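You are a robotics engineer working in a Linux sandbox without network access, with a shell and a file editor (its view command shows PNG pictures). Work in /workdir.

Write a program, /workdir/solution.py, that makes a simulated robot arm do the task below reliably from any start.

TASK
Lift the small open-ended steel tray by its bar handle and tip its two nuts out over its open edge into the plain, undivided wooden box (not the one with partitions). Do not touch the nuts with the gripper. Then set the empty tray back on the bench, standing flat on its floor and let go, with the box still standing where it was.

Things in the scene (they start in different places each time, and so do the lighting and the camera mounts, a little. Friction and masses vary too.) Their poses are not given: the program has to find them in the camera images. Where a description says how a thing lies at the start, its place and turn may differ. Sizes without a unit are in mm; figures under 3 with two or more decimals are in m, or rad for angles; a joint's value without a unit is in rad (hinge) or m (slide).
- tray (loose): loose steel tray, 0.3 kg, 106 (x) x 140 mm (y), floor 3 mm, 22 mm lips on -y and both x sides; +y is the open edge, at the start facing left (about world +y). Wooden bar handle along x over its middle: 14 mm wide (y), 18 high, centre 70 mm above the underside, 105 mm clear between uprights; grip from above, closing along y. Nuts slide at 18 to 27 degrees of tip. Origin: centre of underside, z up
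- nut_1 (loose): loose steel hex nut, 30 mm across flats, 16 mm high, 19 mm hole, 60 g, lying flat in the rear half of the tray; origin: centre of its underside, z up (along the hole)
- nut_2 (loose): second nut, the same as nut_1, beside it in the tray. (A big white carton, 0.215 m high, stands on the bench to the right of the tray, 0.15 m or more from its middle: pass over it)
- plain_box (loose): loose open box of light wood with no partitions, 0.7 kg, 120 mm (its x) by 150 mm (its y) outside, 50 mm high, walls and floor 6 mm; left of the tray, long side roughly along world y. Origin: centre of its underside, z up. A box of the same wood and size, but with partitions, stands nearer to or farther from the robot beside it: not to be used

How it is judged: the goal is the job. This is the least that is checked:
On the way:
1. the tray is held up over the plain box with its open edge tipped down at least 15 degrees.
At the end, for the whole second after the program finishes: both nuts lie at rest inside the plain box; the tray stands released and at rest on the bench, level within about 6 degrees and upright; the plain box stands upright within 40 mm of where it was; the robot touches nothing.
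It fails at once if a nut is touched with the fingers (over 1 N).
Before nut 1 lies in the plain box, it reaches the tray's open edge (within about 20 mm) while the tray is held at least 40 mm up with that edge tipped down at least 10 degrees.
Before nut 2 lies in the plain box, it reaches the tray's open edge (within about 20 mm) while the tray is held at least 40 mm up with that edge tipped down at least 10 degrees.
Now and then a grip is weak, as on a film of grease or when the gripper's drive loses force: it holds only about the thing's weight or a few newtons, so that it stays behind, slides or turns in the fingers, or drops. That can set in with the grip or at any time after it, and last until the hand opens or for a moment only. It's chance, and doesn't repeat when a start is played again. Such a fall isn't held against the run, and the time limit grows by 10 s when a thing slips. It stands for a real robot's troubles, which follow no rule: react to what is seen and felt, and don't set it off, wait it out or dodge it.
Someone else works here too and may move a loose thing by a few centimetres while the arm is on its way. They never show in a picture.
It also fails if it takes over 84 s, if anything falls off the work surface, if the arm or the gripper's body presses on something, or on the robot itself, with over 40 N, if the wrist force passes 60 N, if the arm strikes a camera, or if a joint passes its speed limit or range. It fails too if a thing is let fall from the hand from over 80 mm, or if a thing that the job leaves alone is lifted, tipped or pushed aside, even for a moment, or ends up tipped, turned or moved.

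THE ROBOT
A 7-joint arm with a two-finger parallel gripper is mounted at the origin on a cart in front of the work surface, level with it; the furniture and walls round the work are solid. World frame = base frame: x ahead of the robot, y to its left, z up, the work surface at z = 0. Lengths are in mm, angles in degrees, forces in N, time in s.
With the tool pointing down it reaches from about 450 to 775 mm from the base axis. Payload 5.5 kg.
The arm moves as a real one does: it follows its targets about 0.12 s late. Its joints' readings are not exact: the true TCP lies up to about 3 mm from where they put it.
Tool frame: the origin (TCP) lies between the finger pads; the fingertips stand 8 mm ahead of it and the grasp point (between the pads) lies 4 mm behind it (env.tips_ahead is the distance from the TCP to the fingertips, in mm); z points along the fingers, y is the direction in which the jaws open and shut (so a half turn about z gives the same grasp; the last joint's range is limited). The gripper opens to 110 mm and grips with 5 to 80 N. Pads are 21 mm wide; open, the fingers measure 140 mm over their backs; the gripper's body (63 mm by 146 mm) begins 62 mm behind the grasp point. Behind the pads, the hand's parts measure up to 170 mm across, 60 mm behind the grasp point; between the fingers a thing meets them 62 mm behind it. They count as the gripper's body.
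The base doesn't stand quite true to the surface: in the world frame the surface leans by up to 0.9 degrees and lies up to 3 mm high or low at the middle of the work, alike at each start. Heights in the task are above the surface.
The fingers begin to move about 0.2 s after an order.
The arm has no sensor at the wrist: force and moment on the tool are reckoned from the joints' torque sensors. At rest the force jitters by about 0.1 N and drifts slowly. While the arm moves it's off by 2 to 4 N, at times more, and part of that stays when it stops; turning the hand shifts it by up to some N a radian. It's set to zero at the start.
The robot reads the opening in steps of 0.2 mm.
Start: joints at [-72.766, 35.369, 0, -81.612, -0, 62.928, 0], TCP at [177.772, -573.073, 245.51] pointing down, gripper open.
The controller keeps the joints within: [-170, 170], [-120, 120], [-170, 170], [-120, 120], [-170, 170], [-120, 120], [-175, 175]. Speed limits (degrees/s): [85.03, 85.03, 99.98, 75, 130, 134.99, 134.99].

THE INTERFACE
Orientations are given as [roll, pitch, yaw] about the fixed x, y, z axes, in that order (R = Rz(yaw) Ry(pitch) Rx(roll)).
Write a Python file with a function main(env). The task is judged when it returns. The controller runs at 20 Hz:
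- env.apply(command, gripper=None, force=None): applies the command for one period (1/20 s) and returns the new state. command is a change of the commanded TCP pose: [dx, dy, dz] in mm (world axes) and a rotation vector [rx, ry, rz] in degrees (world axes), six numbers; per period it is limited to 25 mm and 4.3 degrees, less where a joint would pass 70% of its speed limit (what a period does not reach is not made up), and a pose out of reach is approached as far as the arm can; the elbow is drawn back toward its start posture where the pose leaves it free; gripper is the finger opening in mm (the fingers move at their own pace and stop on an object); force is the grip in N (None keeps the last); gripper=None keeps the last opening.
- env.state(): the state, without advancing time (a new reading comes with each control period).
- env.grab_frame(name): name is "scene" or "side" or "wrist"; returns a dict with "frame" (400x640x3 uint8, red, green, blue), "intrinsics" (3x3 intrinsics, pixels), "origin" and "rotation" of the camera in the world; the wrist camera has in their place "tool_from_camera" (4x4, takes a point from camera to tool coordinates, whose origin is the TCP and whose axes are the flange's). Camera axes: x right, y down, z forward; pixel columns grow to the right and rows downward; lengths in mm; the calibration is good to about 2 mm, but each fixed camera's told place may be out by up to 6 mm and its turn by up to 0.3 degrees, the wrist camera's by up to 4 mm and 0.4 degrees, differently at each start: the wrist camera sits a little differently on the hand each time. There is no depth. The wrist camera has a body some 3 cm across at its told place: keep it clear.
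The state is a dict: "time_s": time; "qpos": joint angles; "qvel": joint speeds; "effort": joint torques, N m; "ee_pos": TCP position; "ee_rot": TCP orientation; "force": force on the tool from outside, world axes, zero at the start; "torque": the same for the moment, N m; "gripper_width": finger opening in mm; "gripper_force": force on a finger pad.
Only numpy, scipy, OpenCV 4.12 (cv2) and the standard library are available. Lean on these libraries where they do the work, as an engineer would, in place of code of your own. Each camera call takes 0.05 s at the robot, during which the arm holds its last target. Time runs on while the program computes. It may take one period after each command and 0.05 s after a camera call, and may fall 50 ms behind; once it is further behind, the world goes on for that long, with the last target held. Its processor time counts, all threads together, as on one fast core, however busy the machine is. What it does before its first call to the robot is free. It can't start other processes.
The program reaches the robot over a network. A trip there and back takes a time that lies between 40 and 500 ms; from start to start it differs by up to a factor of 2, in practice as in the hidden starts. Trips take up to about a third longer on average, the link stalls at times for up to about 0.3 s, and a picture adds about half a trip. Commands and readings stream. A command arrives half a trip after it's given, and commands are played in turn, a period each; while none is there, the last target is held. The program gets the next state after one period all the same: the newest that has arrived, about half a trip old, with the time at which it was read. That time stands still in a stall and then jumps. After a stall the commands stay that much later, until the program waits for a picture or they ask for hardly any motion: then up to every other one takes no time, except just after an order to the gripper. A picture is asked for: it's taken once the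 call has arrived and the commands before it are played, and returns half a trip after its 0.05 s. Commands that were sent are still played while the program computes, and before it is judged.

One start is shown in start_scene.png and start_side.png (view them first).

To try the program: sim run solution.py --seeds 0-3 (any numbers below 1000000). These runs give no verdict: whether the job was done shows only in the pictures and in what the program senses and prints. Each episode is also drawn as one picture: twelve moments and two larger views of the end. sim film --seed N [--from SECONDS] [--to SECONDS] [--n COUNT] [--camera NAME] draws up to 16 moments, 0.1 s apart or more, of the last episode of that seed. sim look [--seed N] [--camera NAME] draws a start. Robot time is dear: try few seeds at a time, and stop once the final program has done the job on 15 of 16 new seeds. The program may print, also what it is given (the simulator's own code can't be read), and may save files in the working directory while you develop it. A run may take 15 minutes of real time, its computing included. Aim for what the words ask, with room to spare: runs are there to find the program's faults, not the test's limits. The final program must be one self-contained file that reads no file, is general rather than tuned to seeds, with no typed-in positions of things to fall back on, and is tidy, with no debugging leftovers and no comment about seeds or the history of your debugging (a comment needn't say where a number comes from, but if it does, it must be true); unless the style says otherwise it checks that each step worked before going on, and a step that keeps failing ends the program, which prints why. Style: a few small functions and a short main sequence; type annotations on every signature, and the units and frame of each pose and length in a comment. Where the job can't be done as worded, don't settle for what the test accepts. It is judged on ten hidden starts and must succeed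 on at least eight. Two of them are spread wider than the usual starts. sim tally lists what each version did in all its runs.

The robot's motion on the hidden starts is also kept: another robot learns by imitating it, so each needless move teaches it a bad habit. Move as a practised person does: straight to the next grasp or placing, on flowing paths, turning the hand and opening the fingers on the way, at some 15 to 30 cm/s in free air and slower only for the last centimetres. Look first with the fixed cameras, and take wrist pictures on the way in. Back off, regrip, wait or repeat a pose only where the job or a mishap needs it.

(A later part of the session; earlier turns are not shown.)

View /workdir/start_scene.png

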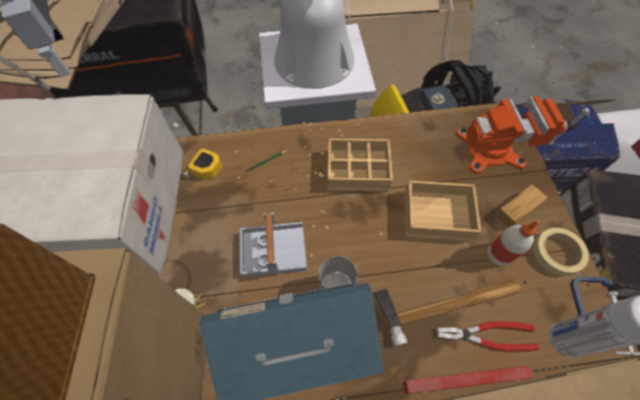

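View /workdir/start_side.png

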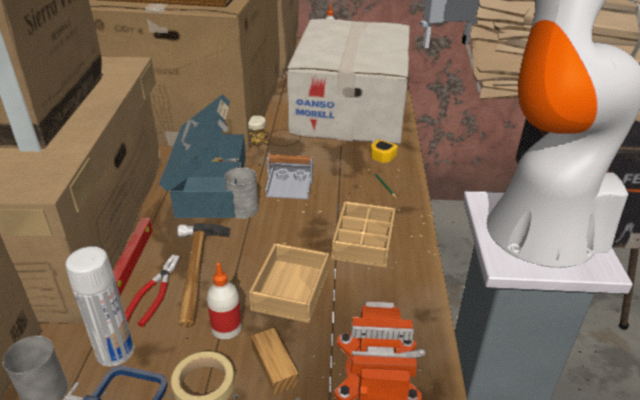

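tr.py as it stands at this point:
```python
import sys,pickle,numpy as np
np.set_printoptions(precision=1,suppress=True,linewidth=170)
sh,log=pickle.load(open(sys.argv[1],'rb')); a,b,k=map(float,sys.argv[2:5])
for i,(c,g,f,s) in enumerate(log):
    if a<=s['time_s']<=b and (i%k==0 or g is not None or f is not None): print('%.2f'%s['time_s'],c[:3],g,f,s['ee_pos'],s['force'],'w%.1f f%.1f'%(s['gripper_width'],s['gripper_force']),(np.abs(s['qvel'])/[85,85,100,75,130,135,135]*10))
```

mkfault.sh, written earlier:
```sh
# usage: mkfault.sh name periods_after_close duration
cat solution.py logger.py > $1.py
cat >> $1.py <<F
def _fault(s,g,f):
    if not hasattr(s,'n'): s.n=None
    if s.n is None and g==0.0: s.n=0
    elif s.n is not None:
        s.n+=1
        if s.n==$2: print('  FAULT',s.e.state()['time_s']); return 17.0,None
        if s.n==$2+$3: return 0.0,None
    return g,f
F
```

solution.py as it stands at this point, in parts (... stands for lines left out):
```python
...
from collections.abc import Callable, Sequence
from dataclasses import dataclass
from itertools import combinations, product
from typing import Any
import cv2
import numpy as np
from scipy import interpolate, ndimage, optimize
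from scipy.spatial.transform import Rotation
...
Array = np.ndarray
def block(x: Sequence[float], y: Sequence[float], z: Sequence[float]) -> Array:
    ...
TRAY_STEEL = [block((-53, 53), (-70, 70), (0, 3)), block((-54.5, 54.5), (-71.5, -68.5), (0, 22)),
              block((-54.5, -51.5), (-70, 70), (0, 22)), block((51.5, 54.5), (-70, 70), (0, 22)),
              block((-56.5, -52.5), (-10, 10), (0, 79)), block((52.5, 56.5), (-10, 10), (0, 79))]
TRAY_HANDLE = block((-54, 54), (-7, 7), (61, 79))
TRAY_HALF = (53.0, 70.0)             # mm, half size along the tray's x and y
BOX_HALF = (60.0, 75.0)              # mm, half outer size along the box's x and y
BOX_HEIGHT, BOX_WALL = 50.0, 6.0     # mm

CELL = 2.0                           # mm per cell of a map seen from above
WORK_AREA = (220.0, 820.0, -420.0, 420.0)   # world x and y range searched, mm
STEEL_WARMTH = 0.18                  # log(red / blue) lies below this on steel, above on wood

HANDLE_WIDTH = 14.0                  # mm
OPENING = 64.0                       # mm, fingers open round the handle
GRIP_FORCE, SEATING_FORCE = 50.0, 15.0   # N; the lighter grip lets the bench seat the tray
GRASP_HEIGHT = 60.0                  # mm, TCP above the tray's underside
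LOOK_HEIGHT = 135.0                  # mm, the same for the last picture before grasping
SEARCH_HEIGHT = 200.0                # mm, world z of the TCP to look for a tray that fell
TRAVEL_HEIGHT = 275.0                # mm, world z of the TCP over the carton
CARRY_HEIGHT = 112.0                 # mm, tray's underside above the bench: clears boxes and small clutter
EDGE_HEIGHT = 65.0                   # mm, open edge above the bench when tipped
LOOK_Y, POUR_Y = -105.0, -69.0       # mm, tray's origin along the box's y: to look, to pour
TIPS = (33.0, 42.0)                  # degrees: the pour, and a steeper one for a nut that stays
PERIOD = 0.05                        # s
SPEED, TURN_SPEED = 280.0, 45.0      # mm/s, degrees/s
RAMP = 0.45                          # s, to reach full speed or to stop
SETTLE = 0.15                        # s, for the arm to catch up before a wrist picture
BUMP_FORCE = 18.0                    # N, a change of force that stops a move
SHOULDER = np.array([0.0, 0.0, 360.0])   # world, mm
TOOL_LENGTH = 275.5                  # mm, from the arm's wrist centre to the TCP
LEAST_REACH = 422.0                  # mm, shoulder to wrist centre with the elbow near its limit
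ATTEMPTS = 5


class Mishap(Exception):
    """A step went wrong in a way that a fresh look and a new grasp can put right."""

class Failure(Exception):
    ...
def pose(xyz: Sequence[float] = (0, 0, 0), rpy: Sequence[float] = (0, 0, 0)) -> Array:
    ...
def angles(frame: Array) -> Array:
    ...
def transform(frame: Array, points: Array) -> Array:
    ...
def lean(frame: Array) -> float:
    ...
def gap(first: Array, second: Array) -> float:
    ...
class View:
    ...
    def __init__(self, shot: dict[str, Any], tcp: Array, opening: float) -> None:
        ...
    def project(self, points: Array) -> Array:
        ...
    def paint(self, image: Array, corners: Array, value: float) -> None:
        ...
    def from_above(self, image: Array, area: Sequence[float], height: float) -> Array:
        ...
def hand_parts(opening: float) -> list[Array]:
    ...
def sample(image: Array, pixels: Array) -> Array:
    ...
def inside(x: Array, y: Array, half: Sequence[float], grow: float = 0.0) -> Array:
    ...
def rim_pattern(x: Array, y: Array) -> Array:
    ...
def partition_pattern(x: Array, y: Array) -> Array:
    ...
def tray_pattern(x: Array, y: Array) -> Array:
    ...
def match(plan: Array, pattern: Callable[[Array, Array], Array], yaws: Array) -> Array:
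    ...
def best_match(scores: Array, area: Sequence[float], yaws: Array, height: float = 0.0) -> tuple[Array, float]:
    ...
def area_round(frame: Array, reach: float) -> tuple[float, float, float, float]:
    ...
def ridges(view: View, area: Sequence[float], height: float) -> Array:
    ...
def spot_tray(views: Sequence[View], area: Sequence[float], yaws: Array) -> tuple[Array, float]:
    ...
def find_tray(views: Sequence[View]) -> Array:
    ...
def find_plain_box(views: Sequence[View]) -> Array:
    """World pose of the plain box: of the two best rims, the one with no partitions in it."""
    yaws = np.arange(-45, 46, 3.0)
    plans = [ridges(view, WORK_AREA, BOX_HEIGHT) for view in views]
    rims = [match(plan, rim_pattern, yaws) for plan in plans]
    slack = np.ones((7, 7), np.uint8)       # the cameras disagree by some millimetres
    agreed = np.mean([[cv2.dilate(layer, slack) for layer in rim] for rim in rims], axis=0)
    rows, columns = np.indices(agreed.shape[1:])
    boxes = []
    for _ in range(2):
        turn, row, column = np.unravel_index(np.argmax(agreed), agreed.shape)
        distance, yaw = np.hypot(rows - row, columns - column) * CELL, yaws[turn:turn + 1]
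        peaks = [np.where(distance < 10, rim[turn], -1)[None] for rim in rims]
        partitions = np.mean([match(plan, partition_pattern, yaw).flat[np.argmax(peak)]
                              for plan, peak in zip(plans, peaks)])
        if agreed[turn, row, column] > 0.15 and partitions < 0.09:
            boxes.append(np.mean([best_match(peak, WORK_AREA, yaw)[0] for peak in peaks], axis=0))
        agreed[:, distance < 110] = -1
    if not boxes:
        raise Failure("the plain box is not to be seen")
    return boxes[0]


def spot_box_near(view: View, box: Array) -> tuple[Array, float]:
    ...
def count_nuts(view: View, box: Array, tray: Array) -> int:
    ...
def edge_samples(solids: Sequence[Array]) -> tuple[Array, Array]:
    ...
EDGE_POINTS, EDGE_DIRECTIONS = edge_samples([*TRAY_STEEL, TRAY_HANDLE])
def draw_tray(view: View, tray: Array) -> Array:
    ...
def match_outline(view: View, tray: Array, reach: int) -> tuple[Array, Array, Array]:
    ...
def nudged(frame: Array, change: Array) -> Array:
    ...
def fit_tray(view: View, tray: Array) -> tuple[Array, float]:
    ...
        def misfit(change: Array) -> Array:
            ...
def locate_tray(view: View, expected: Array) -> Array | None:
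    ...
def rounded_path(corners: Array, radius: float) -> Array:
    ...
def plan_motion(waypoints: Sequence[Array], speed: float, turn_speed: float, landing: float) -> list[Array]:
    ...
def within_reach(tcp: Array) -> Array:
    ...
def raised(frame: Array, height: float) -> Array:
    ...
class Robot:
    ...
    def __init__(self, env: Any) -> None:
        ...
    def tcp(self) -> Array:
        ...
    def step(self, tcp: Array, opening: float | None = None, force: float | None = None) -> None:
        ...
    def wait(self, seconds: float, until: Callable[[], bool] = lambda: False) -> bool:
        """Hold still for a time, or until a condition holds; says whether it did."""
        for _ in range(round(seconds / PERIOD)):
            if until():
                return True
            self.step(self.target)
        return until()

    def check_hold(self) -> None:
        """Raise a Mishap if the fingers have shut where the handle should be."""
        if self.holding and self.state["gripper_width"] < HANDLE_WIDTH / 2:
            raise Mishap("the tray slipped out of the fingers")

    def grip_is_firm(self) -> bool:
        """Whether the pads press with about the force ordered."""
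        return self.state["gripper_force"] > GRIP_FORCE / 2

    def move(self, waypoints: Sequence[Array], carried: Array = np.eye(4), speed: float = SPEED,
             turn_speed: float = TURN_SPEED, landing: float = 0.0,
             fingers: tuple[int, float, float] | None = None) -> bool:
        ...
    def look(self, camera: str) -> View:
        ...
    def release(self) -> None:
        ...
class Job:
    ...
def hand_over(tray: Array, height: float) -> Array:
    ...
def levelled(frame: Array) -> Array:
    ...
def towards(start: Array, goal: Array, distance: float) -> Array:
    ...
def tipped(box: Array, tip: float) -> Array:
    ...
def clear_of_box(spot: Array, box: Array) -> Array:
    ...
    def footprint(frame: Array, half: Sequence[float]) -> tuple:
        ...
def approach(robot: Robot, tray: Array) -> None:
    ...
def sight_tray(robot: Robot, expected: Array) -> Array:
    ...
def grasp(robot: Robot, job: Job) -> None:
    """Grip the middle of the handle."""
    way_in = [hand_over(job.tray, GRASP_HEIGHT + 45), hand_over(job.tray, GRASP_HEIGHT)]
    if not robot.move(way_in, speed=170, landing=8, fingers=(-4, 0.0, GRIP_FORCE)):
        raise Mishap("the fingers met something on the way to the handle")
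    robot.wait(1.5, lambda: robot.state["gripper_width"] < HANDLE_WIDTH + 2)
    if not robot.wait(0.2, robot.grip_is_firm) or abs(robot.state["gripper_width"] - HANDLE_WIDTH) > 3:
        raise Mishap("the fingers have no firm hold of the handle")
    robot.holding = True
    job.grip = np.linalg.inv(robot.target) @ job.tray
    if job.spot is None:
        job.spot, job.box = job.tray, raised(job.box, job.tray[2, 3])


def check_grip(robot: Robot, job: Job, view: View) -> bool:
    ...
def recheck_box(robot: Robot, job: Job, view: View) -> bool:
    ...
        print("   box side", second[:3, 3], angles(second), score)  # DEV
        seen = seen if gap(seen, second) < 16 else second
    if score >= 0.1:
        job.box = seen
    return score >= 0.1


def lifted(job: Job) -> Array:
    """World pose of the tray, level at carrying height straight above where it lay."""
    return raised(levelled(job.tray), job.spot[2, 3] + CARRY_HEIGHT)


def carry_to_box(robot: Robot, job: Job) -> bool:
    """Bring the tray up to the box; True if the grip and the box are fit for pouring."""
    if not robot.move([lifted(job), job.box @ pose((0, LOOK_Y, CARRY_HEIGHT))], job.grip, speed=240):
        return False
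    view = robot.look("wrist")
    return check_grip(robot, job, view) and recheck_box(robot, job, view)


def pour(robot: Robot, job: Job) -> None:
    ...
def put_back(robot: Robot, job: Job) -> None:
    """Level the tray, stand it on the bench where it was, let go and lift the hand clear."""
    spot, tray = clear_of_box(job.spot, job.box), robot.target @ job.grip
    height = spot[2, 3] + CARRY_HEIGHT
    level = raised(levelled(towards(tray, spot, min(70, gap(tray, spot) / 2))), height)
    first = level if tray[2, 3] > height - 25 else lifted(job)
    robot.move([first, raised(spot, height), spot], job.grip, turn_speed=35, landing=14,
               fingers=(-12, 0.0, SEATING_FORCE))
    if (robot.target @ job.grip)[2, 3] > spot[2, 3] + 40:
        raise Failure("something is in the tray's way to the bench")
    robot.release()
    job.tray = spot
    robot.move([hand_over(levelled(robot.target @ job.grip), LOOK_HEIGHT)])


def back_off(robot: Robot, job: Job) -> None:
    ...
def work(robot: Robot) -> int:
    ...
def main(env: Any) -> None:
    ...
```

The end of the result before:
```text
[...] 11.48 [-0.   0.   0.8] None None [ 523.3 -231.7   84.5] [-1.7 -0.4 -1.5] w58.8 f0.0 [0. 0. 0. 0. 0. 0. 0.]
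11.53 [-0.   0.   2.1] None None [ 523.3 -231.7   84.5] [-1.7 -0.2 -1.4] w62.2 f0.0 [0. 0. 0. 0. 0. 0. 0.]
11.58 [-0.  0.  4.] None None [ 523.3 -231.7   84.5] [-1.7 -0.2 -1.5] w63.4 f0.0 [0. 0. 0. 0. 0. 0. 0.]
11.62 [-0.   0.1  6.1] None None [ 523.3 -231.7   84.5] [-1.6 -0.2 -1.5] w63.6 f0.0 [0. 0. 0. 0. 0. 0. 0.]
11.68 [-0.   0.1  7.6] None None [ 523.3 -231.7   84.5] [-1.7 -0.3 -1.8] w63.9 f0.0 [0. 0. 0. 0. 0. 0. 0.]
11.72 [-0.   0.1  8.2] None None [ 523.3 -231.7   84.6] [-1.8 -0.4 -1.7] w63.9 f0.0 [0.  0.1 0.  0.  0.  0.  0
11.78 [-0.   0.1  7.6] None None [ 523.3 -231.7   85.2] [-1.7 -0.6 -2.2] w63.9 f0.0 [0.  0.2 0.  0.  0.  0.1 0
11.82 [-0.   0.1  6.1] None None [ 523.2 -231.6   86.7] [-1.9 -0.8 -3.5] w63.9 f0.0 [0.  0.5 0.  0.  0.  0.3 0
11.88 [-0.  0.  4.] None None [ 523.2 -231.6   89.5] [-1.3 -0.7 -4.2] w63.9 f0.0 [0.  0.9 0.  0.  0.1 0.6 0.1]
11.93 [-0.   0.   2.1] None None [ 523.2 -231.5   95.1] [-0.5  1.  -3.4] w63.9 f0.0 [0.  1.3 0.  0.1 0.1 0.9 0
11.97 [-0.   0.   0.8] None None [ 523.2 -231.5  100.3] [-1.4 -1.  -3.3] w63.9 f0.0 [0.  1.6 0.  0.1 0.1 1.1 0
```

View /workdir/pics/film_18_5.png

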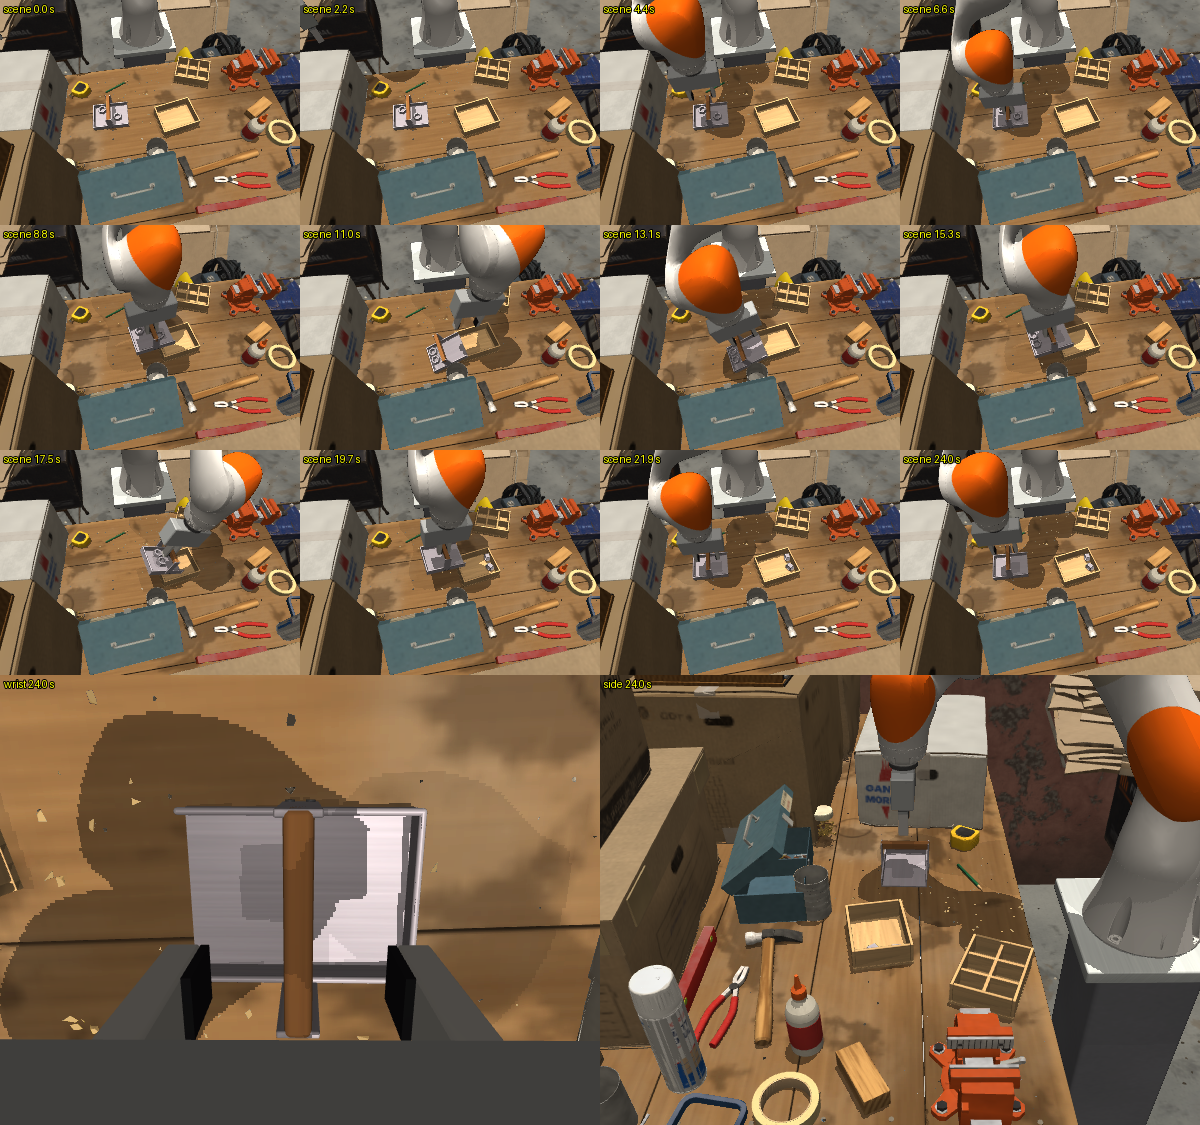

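```bash
cd /workdir; python3 - <<'E'
src=open('solution.py').read()
def rep(a,b):
    global src
    assert src.count(a)==1,a
    src=src.replace(a,b)
def between(a,b,new):
    global src
    i=src.index(a); j=src.index(b,i); src=src[:i]+new+src[j:]
rep('OPENING = 64.0 ','OPENING = 94.0 ')
rep('fingers=(-4,','fingers=(-5,')
rep('LEAST_REACH = 422.0','LEAST_REACH = 418.0')
between('    def check_hold','    def look(','''    def lost_hold(self) -> bool:
        """Whether the fingers have shut where the handle should be."""
        return self.holding and self.state["gripper_width"] < HANDLE_WIDTH / 2

    def grip_is_firm(self) -> bool:
        """Whether the pads press with about the force ordered."""
        return self.state["gripper_force"] > self.grip_force / 2

    def brake(self, shift: Array) -> None:
        """Come to rest from a move of `shift` (world, mm) a period, and let the readings catch up."""
        for share in (0.6, 0.3):
            self.step(pose(share * shift) @ self.target)
        self.wait(0.3, self.lost_hold)

    def move(self, waypoints: Sequence[Array], carried: Array = np.eye(4), speed: float = SPEED,
             turn_speed: float = TURN_SPEED, landing: float = 0.0,
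             fingers: tuple[int, float, float] | None = None, needs_firm_grip: bool = False) -> bool:
        """Take the frame `carried` (tool frame) smoothly past world poses; False if it stopped short.

        It stops on meeting something, and on a weakening grip if that is asked for. `fingers` is an
        order given on the way: its period (negative: from the end), opening (mm) and force (N).
        """
        frames = plan_motion([self.target @ carried, *waypoints], speed, turn_speed, landing)
        orders = {fingers[0] % len(frames): fingers[1:]} if fingers else {}
        start_force = self.state["force"]
        for i, frame in enumerate(frames):
            previous = self.target
            self.step(within_reach(frame @ np.linalg.inv(carried)), *orders.get(i, ()))
            if np.linalg.norm(self.state["force"] - start_force) > BUMP_FORCE:
                self.step(self.tcp())
                return False
            if self.lost_hold() or (needs_firm_grip and not self.grip_is_firm()):
                self.brake((self.target - previous)[:3, 3])
                self.check_hold()
                return False
        return True

    def check_hold(self) -> None:
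        """Raise a Mishap if the tray has left the hand."""
        if self.lost_hold():
            raise Mishap("the tray slipped out of the fingers")

''')
rep('self.state["gripper_force"] > self.grip_force / 2','self.state["gripper_force"] > GRIP_FORCE / 2')
rep('"""Whether the pads press with about the force ordered."""','"""Whether the pads press with at least half the full grip force."""')
rep('''    if not robot.move([lifted(job), job.box @ pose((0, LOOK_Y, CARRY_HEIGHT))], job.grip, speed=240):
''','''    way = [raised(levelled(job.tray), job.spot[2, 3] + CARRY_HEIGHT), job.box @ pose((0, LOOK_Y, CARRY_HEIGHT))]
    if not robot.move(way, job.grip, speed=240, needs_firm_grip=True):
''')
between('def lifted','def carry_to_box','')
between('    level = raised(','    if (robot.target @ job.grip)[2, 3] >','''    way = [raised(levelled(towards(tray, spot, min(70, gap(tray, spot) / 2))), height), raised(spot, height), spot]
    if job.nuts is None and gap(tray, job.tray) < 15 and tray[2, 3] < height - 15:
        way = [job.tray]        # the lift was broken off: straight back down
    robot.move(way, job.grip, turn_speed=35, landing=14, fingers=(-12, 0.0, SEATING_FORCE))
''')
rep('[2, 3] > spot[2, 3] + 40','[2, 3] > way[-1][2, 3] + 40')
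rep('''    job.tray = spot
    robot.move([hand_over(levelled(robot.target @ job.grip), LOOK_HEIGHT)])''','''    job.tray = way[-1]
    robot.move([hand_over(job.tray, LOOK_HEIGHT)])''')
rep('''        if agreed[turn, row, column] > 0.15 and partitions < 0.09:
            boxes.append(np.mean([best_match(peak, WORK_AREA, yaw)[0] for peak in peaks], axis=0))
''','''        if agreed[turn, row, column] > 0.16 and partitions < 0.1:
            boxes.append((partitions, np.mean([best_match(peak, WORK_AREA, yaw)[0] for peak in peaks], axis=0)))
''')
rep('return boxes[0]','return min(boxes, key=lambda box: box[0])[1]')
open('solution.py','w').write(src)
E
sh mkfault.sh fa 74 5; sh mkfault.sh fb 100 5; sh mkfault.sh fc 66 5
cat solution.py logger.py > fd.py; cat >> fd.py <<'E'
_fb,_ft=find_plain_box,find_tray
def find_plain_box(v): return pose((-28,30,0))@_fb(v)@pose(rpy=(0,0,8))
def find_tray(v): return pose((30,28,0))@_ft(v)@pose(rpy=(0,0,-12))
def _fault(s,g,f):
    if not hasattr(s,'n'): s.n=None
    if s.n is None and g==0.0: s.n=0
    elif s.n is not None:
        s.n+=1
        if s.n==15: print('  WEAK'); return 0.0,5.0
    return g,f
E
sim run fa.py --seeds 8; sim run fb.py --seeds 6; sim run fc.py --seeds 4; sim run fd.py --seeds 2
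```

```text
seed 8: ran (34.17 s, 1.01 s of it while the program computed)
  peaks (forces smoothed over 0.04 s; joint_speed as a share of its limit): {'wrist_N': 18.92, 'joint_speed': 0.66}
  printed:
      shot scene 0.29
      shot side 0.65
      shot wrist 5.38
       tray [ 505.9 -140.5   -3. ] [-0.7  1.2 12.5] 0.925764192139738
      shot wrist 9.11
       grip [-1.   1.3  2.2] [-0.5  0.9 -0.1] 0.7840909090909091 49.966410398483276
       box [416. 131.  -3.] [0. 0. 0.] [416. 137.  -3.] [0. 0. 0.] 0.25477784872055054
      FAULT 10.35
      shot wrist 11.89
    Mishap: the tray slipped out of the fingers.
      shot wrist 14.21
       tray [411.    8.5  20.4] [26.4  0.6 -0.5] 0.84
      shot wrist 18.5
       grip [-0.1 -1.   7.2] [-2.5  1.2  0. ] 0.8241758241758241 49.68661333546109
      shot wrist 22.03
       tray [ 505.1 -141.3   -2.5] [-0.6  0.7 12.3] 0.9602272727272727
      shot wrist 25.77
       grip [-0.7  1.4  1.7] [-0.4  1.  -0.1] 0.7816091954022989 49.9593061208725
       box [416. 137.  -3.] [0. 0. 0.] [416. 135.  -3.] [0. 0. 0.] 0.24596570432186127
      shot wrist 28.4
       grip [-0.1  0.7  1.6] [ 0.2  0.9 -0.2] 0.7790697674418605 50.003238916397095
       nut areas [684. 592.]
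      shot wrist 32.69
       tray [ 506.9 -141.5   -2.6] [-0.6  1.  12.2] 0.9405405405405406
    Done: 2 nuts seen in the box; the tray stands on the bench.
    data/run_1799214459014725100.pkl
seed 8 drawn, picture: /workdir/pics/film_20_8.png
1 run
seed 6: ran (22.79 s, 0.78 s of it while the program computed)
  peaks (forces smoothed over 0.04 s; joint_speed as a share of its limit): {'wrist_N': 5.74, 'joint_speed': 0.48}
  printed:
      shot scene 0.24
      shot side 0.58
      shot wrist 4.88
       tray [ 546.1 -288.1    2.1] [-0.4  0.   2.5] 0.9523809523809523
      shot wrist 8.85
       grip [-1.1 -0.8  1.3] [-0.1  0.9  0.1] 0.8255813953488372 49.970773458480835
       box [512.   99.    2.1] [0. 0. 9.] [514.   93.    2.1] [ 0.   0.  10.5] 0.2750839591026306
      shot wrist 11.44
       grip [0.2 0.7 1.6] [0.5 0.4 0. ] 0.8295454545454546 50.00186026096344
       nut areas [712. 560.]
      FAULT 11.4417
    Mishap: the tray slipped out of the fingers.
      shot wrist 14.43
       tray [535.    0.1  33.7] [30.   0.9 11. ] 0.7588235294117647
      shot wrist 21.34
       tray [ 544.9 -288.7    1.8] [-0.3  1.1  2.5] 0.9502762430939227
    Done: 2 nuts seen in the box; the tray stands on the bench.
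    data/run_1799214480996140835.pkl
seed 6 drawn, picture: /workdir/pics/film_21_6.png
1 run
seed 4: ran (25.51 s, 0.98 s of it while the program computed)
  peaks (forces smoothed over 0.04 s; joint_speed as a share of its limit): {'wrist_N': 15.18, 'joint_speed': 0.58}
  printed:
      shot scene 0.28
      shot side 0.66
      shot wrist 4.94
       tray [484.9 -80.8  -7.3] [ -0.4   0.8 -23.2] 0.9224137931034483
      shot wrist 9.02
       grip [-0.6  0.4  1.7] [-0.   0.5  0.2] 0.8111111111111111 49.98421132564545
       box [388.  213.   -7.3] [ 0.  0. 12.] [392.  211.   -7.3] [ 0.  0. 12.] 0.2726726233959198
      FAULT 9.5667
    Mishap: the tray slipped out of the fingers.
      shot wrist 12.69
       tray [410.9  93.8  20.6] [24.1  2.2 13. ] 0.78125
      shot wrist 16.7
       grip [-0.5  1.9  1.6] [ 1.3 -1.6  0.3] 0.8928571428571429 50.01212775707245
       box [392.  211.   -7.3] [ 0.  0. 12.] [392.  211.   -7.3] [ 0.  0. 12.] 0.2713170051574707
      shot wrist 19.34
       grip [0.  0.1 1.8] [ 1.3 -1.7  0.1] 0.8536585365853658 50.017027258872986
       nut areas [448. 548.   8.]
      shot wrist 24.04
       tray [482.8 -81.6  -7.1] [ -0.2  -0.  -23.2] 0.963855421686747
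    Done: 2 nuts seen in the box; the tray stands on the bench.
    data/run_1799214507684911134.pkl
seed 4 drawn, picture: /workdir/pics/film_22_4.png
1 run
seed 2: ran (22.23 s, 0.74 s of it while the program computed)
  peaks (forces smoothed over 0.04 s; joint_speed as a share of its limit): {'wrist_N': 6.69, 'joint_speed': 0.51}
  printed:
      shot scene 0.23
      shot side 0.56
      shot wrist 4.81
       tray [ 596.1 -202.6   -2.2] [-0.8 -0.6 -7.7] 0.9813084112149533
      WEAK
      shot wrist 9.6
       tray [ 596.9 -203.7   -3.1] [-0.8  0.6 -8. ] 0.9513513513513514
      shot wrist 13.38
       grip [-0.9 -0.3  1.9] [-0.3  0.7 -0.1] 0.8850574712643678 49.97842490673065
       box [492.  121.   -2.2] [  0.   0. -10.] [516.   79.   -2.2] [  0.   0. -19.] 0.2588718831539154
      shot side 13.78
       box side [524.  101.   -2.2] [  0.    0.  -17.5] 0.2854522168636322
      shot wrist 16.38
       grip [-0.1  0.7  1.4] [ 0.3  0.5 -0.2] 0.8275862068965517 50.00778794288635
       nut areas [604. 556.]
      shot wrist 20.77
       tray [ 596.8 -203.4   -2.8] [-0.7  0.2 -8. ] 0.9382022471910112
    Done: 2 nuts seen in the box; the tray stands on the bench.
    data/run_1799214530533778372.pkl
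seed 2 drawn, picture: /workdir/pics/film_23_2.png
1 run
```

```bash
cd /workdir; python3 tr.py data/run_1799214459014725100.pkl 10.2 12.2 2 | cut -c1-100;  python3 tr.py data/run_1799214459014725100.pkl 15.4 16.8 2 | cut -c1-100; cat > t3.py <<'E'
import pickle,time
from solution import *
np.set_printoptions(precision=1,suppress=True,linewidth=170)
def V(f): s=f['state']; return View(f,pose(s['ee_pos'],s['ee_rot']),s['gripper_width'])
ims=[]
for fn,i,xy in (('1799214459014725100',5,(411,8)),('1799214480996140835',5,(535,0)),('1799214507684911134',4,(411,94)),('1799214324577718224',4,(596,-57))):
    s=pickle.load(open('data/run_%s.pkl'%fn,'rb'))[0][i]; w=V(s)
    T=locate_tray(w,pose((*xy,0),(0,0,5)))
    for k in range(3):
        T,q=fit_tray(w,T); print(T[:3,3],angles(T),q,(T@[0,0,70,1])[:3])
    im=s['frame'].copy(); d=draw_tray(w,T); im[cv2.Canny(((d+1)*100).astype(np.uint8),50,100)>0]=(0,255,0); ims.append(im[:,:,::-1])
cv2.imwrite('pics/z.png',np.vstack([np.hstack(ims[:2]),np.hstack(ims[2:])]))
E
python3 t3.py
```

View /workdir/pics/z.png

```text
10.25 [ 0.   2.4 -0.8] None None [416.5  67.  162.5] [ 7.6  1.1 -1.5] w13.8 f50.0 [3.7 1.2 1.1 1.  1
10.35 [ 0.   2.1 -0.8] None None [416.6  73.2 161.2] [ 6.8  0.7 -2.6] w13.8 f50.0 [3.6 1.4 1.  1.2 1
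10.39 [ 0.   1.9 -0.8] 17.0 None [416.6  75.7 160.6] [ 7.1  1.3 -3.4] w13.8 f50.0 [3.5 1.4 0.9 1.2 1
10.45 [ 0.   1.8 -0.8] None None [416.7  78.9 159.8] [ 6.9  1.4 -2. ] w13.8 f50.0 [3.4 1.5 0.9 1.3 1
10.55 [ 0.   1.4 -0.8] None None [416.7  84.  158.3] [ 7.2  1.6 -2.6] w13.8 f50.0 [3.1 1.6 0.8 1.4 1
10.64 [ 0.   0.9 -0.6] 0.0 None [416.8  88.1 156.9] [ 7.4  2.2 -0.6] w13.8 f50.0 [2.9 1.7 0.8 1.4 1.
10.74 [ 0.   0.4 -0.3] None None [416.8  92.  155.3] [ 8.1  1.3 -1.9] w13.8 f50.0 [2.7 1.8 0.8 1.4 1
10.84 [ 0.   0.1 -0.1] None None [416.9  95.3 153.8] [7.7 1.4 1.8] w16.2 f0.0 [2.3 1.7 0.7 1.3 0.8 1
10.95 [0. 0. 0.] None None [416.9  97.7 152.4] [7.3 2.4 2.3] w16.9 f0.0 [1.5 1.2 0.5 0.9 0.5 0.9 0.8
11.02 [0. 0. 0.] None None [416.9  98.7 151.8] [7.2 4.6 2.8] w16.9 f0.0 [1.1 0.9 0.4 0.6 0.3 0.6 0.6
11.02 [0. 0. 0.] None None [416.9  98.7 151.8] [7.2 4.6 2.8] w16.9 f0.0 [1.1 0.9 0.4 0.6 0.3 0.6 0.6
11.24 [0. 0. 0.] None None [416.9  99.6 151.1] [6.7 3.8 1.1] w0.5 f0.0 [0.2 0.1 0.1 0.  0.  0.  0. ]
11.35 [0. 0. 0.] None None [417.   99.6 151.2] [6.8 3.8 1.2] w0.5 f0.0 [0. 0. 0. 0. 0. 0. 0.]
11.95 [0. 0. 0.] 94.0 None [417.   99.6 151.2] [6.7 3.4 1.1] w0.5 f0.0 [0. 0. 0. 0. 0. 0. 0.]
12.00 [0. 0. 0.] None None [417.   99.6 151.2] [6.6 3.4 1.2] w0.5 f0.0 [0. 0. 0. 0. 0. 0. 0.]
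12.10 [0. 0. 0.] None None [417.   99.6 151.2] [6.5 3.3 1.3] w0.5 f0.0 [0. 0. 0. 0. 0. 0. 0.]
12.20 [0. 0. 0.] None None [416.9  99.6 151.2] [6.6 3.6 1.1] w0.5 f0.0 [0.1 0.  0.1 0.  0.  0.  0. ]
15.47 [-0.2 -4.2 -5.4] None None [414.   22.5 163.1] [ 6.7  1.3 -0.5] w93.9 f0.0 [4.9 1.7 1.3 0.1 2.
15.56 [-0.2 -3.1 -6.4] None None [413.6  13.  155.5] [ 7.6  0.8 -0.7] w93.9 f0.0 [4.8 1.9 1.3 0.2 2.
15.66 [-0.2 -1.1 -7.1] None None [413.2   2.7 147.1] [ 6.4  0.4 -2.1] w93.9 f0.0 [4.7 2.2 1.3 0.4 1.
15.77 [-0.1  1.  -6.3] None None [412.8  -7.8 137. ] [ 7.7  0.9 -1. ] w93.9 f0.0 [4.2 2.6 1.1 0.7 1.
15.86 [-0.   1.6 -4. ] None None [412.5 -15.6 127.3] [ 8.3 -0.  -0.6] w93.9 f0.0 [3.7 2.9 1.  0.8 1.
15.97 [-0.   0.9 -1.7] 0.0 50.0 [412.1 -22.4 113.7] [ 6.2 -0.1 -2.7] w93.9 f0.0 [2.8 3.1 0.9 0.7 1.1
16.07 [-0.   0.2 -0.5] None None [411.7 -24.8 100.1] [ 7.5 -1.7 -2.2] w93.9 f0.0 [1.6 2.7 0.7 0.4 0.
16.17 [-0.  0. -0.] None None [411.5 -23.5  88.1] [ 6.5 -0.5 -2.7] w93.9 f0.0 [0.5 1.8 0.6 0.1 0.4 0
16.25 [0. 0. 0.] None None [411.3 -21.2  81. ] [ 6.4 -0.3 -1.9] w93.9 f0.0 [0.1 1.1 0.4 0.  0.2 0.7 
16.36 [0. 0. 0.] None None [411.3 -19.1  76.2] [ 6.1  1.4 -2.9] w93.9 f0.0 [0.  0.4 0.2 0.  0.  0.3 
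16.46 [0. 0. 0.] None None [411.3 -18.4  74.6] [ 6.1  1.4 -2. ] w79.9 f0.0 [0.1 0.1 0.1 0.  0.  0.1 
16.57 [0. 0. 0.] None None [411.3 -18.2  74.2] [ 6.4  1.3 -1.6] w38.2 f0.0 [0.1 0.  0.1 0.  0.1 0.  
16.67 [0. 0. 0.] None None [411.4 -18.2  74.2] [5.9 0.1 3.6] w13.6 f50.4 [0. 0. 0. 0. 0. 0. 0.]
16.77 [-0.   0.1  0.5] None None [411.4 -18.2  74.2] [5.8 0.6 3.4] w13.6 f50.4 [0. 0. 0. 0. 0. 0. 0.
   tray [411.1   8.5  20.9] [26.4  2.2 -0.2] 0.76
[410.4   5.9  22.6] [21.5  3.1 -0.8] 0.6883116883116883 [413.6 -19.8  87.6]
[411.3   6.1  23. ] [21.5  1.8 -0.5] 0.8014184397163121 [413.1 -19.6  88.1]
[411.1   5.8  21.9] [21.4  0.2 -0.4] 0.8130081300813008 [411.  -19.7  87.1]
   tray [535.1   0.1  33.7] [30.   0.8 10.9] 0.7701149425287356
[534.7   0.   33.6] [30.   1.4 10.8] 0.7413793103448276 [542.7 -34.   94.3]
[534.7   0.   33.7] [30.   1.4 10.8] 0.7371428571428571 [542.7 -34.   94.3]
[534.7   0.1  33.7] [30.   1.5 10.7] 0.7329545454545454 [542.7 -34.   94.3]
   tray [411.   93.9  20.5] [24.1  1.9 12.8] 0.7712418300653595
[410.9  93.7  19.9] [24.   1.  12.8] 0.7777777777777778 [418.3  66.2  83.8]
[410.9  93.7  19.9] [24.   1.  12.8] 0.7777777777777778 [418.3  66.2  83.8]
[410.9  93.7  19.9] [24.   1.  12.8] 0.7777777777777778 [418.3  66.2  83.8]
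   tray [595.8 -57.3  21. ] [22.5  0.4  9.1] 0.8242424242424242
[595.8 -57.2  21. ] [22.5  0.4  9. ] 0.8070175438596491 [600.4 -83.7  85.7]
[595.8 -57.3  20.9] [22.5  0.4  9. ] 0.8128654970760234 [600.4 -83.7  85.6]
[595.8 -57.3  20.9] [22.5  0.4  9. ] 0.8128654970760234 [600.4 -83.7  85.6]
```

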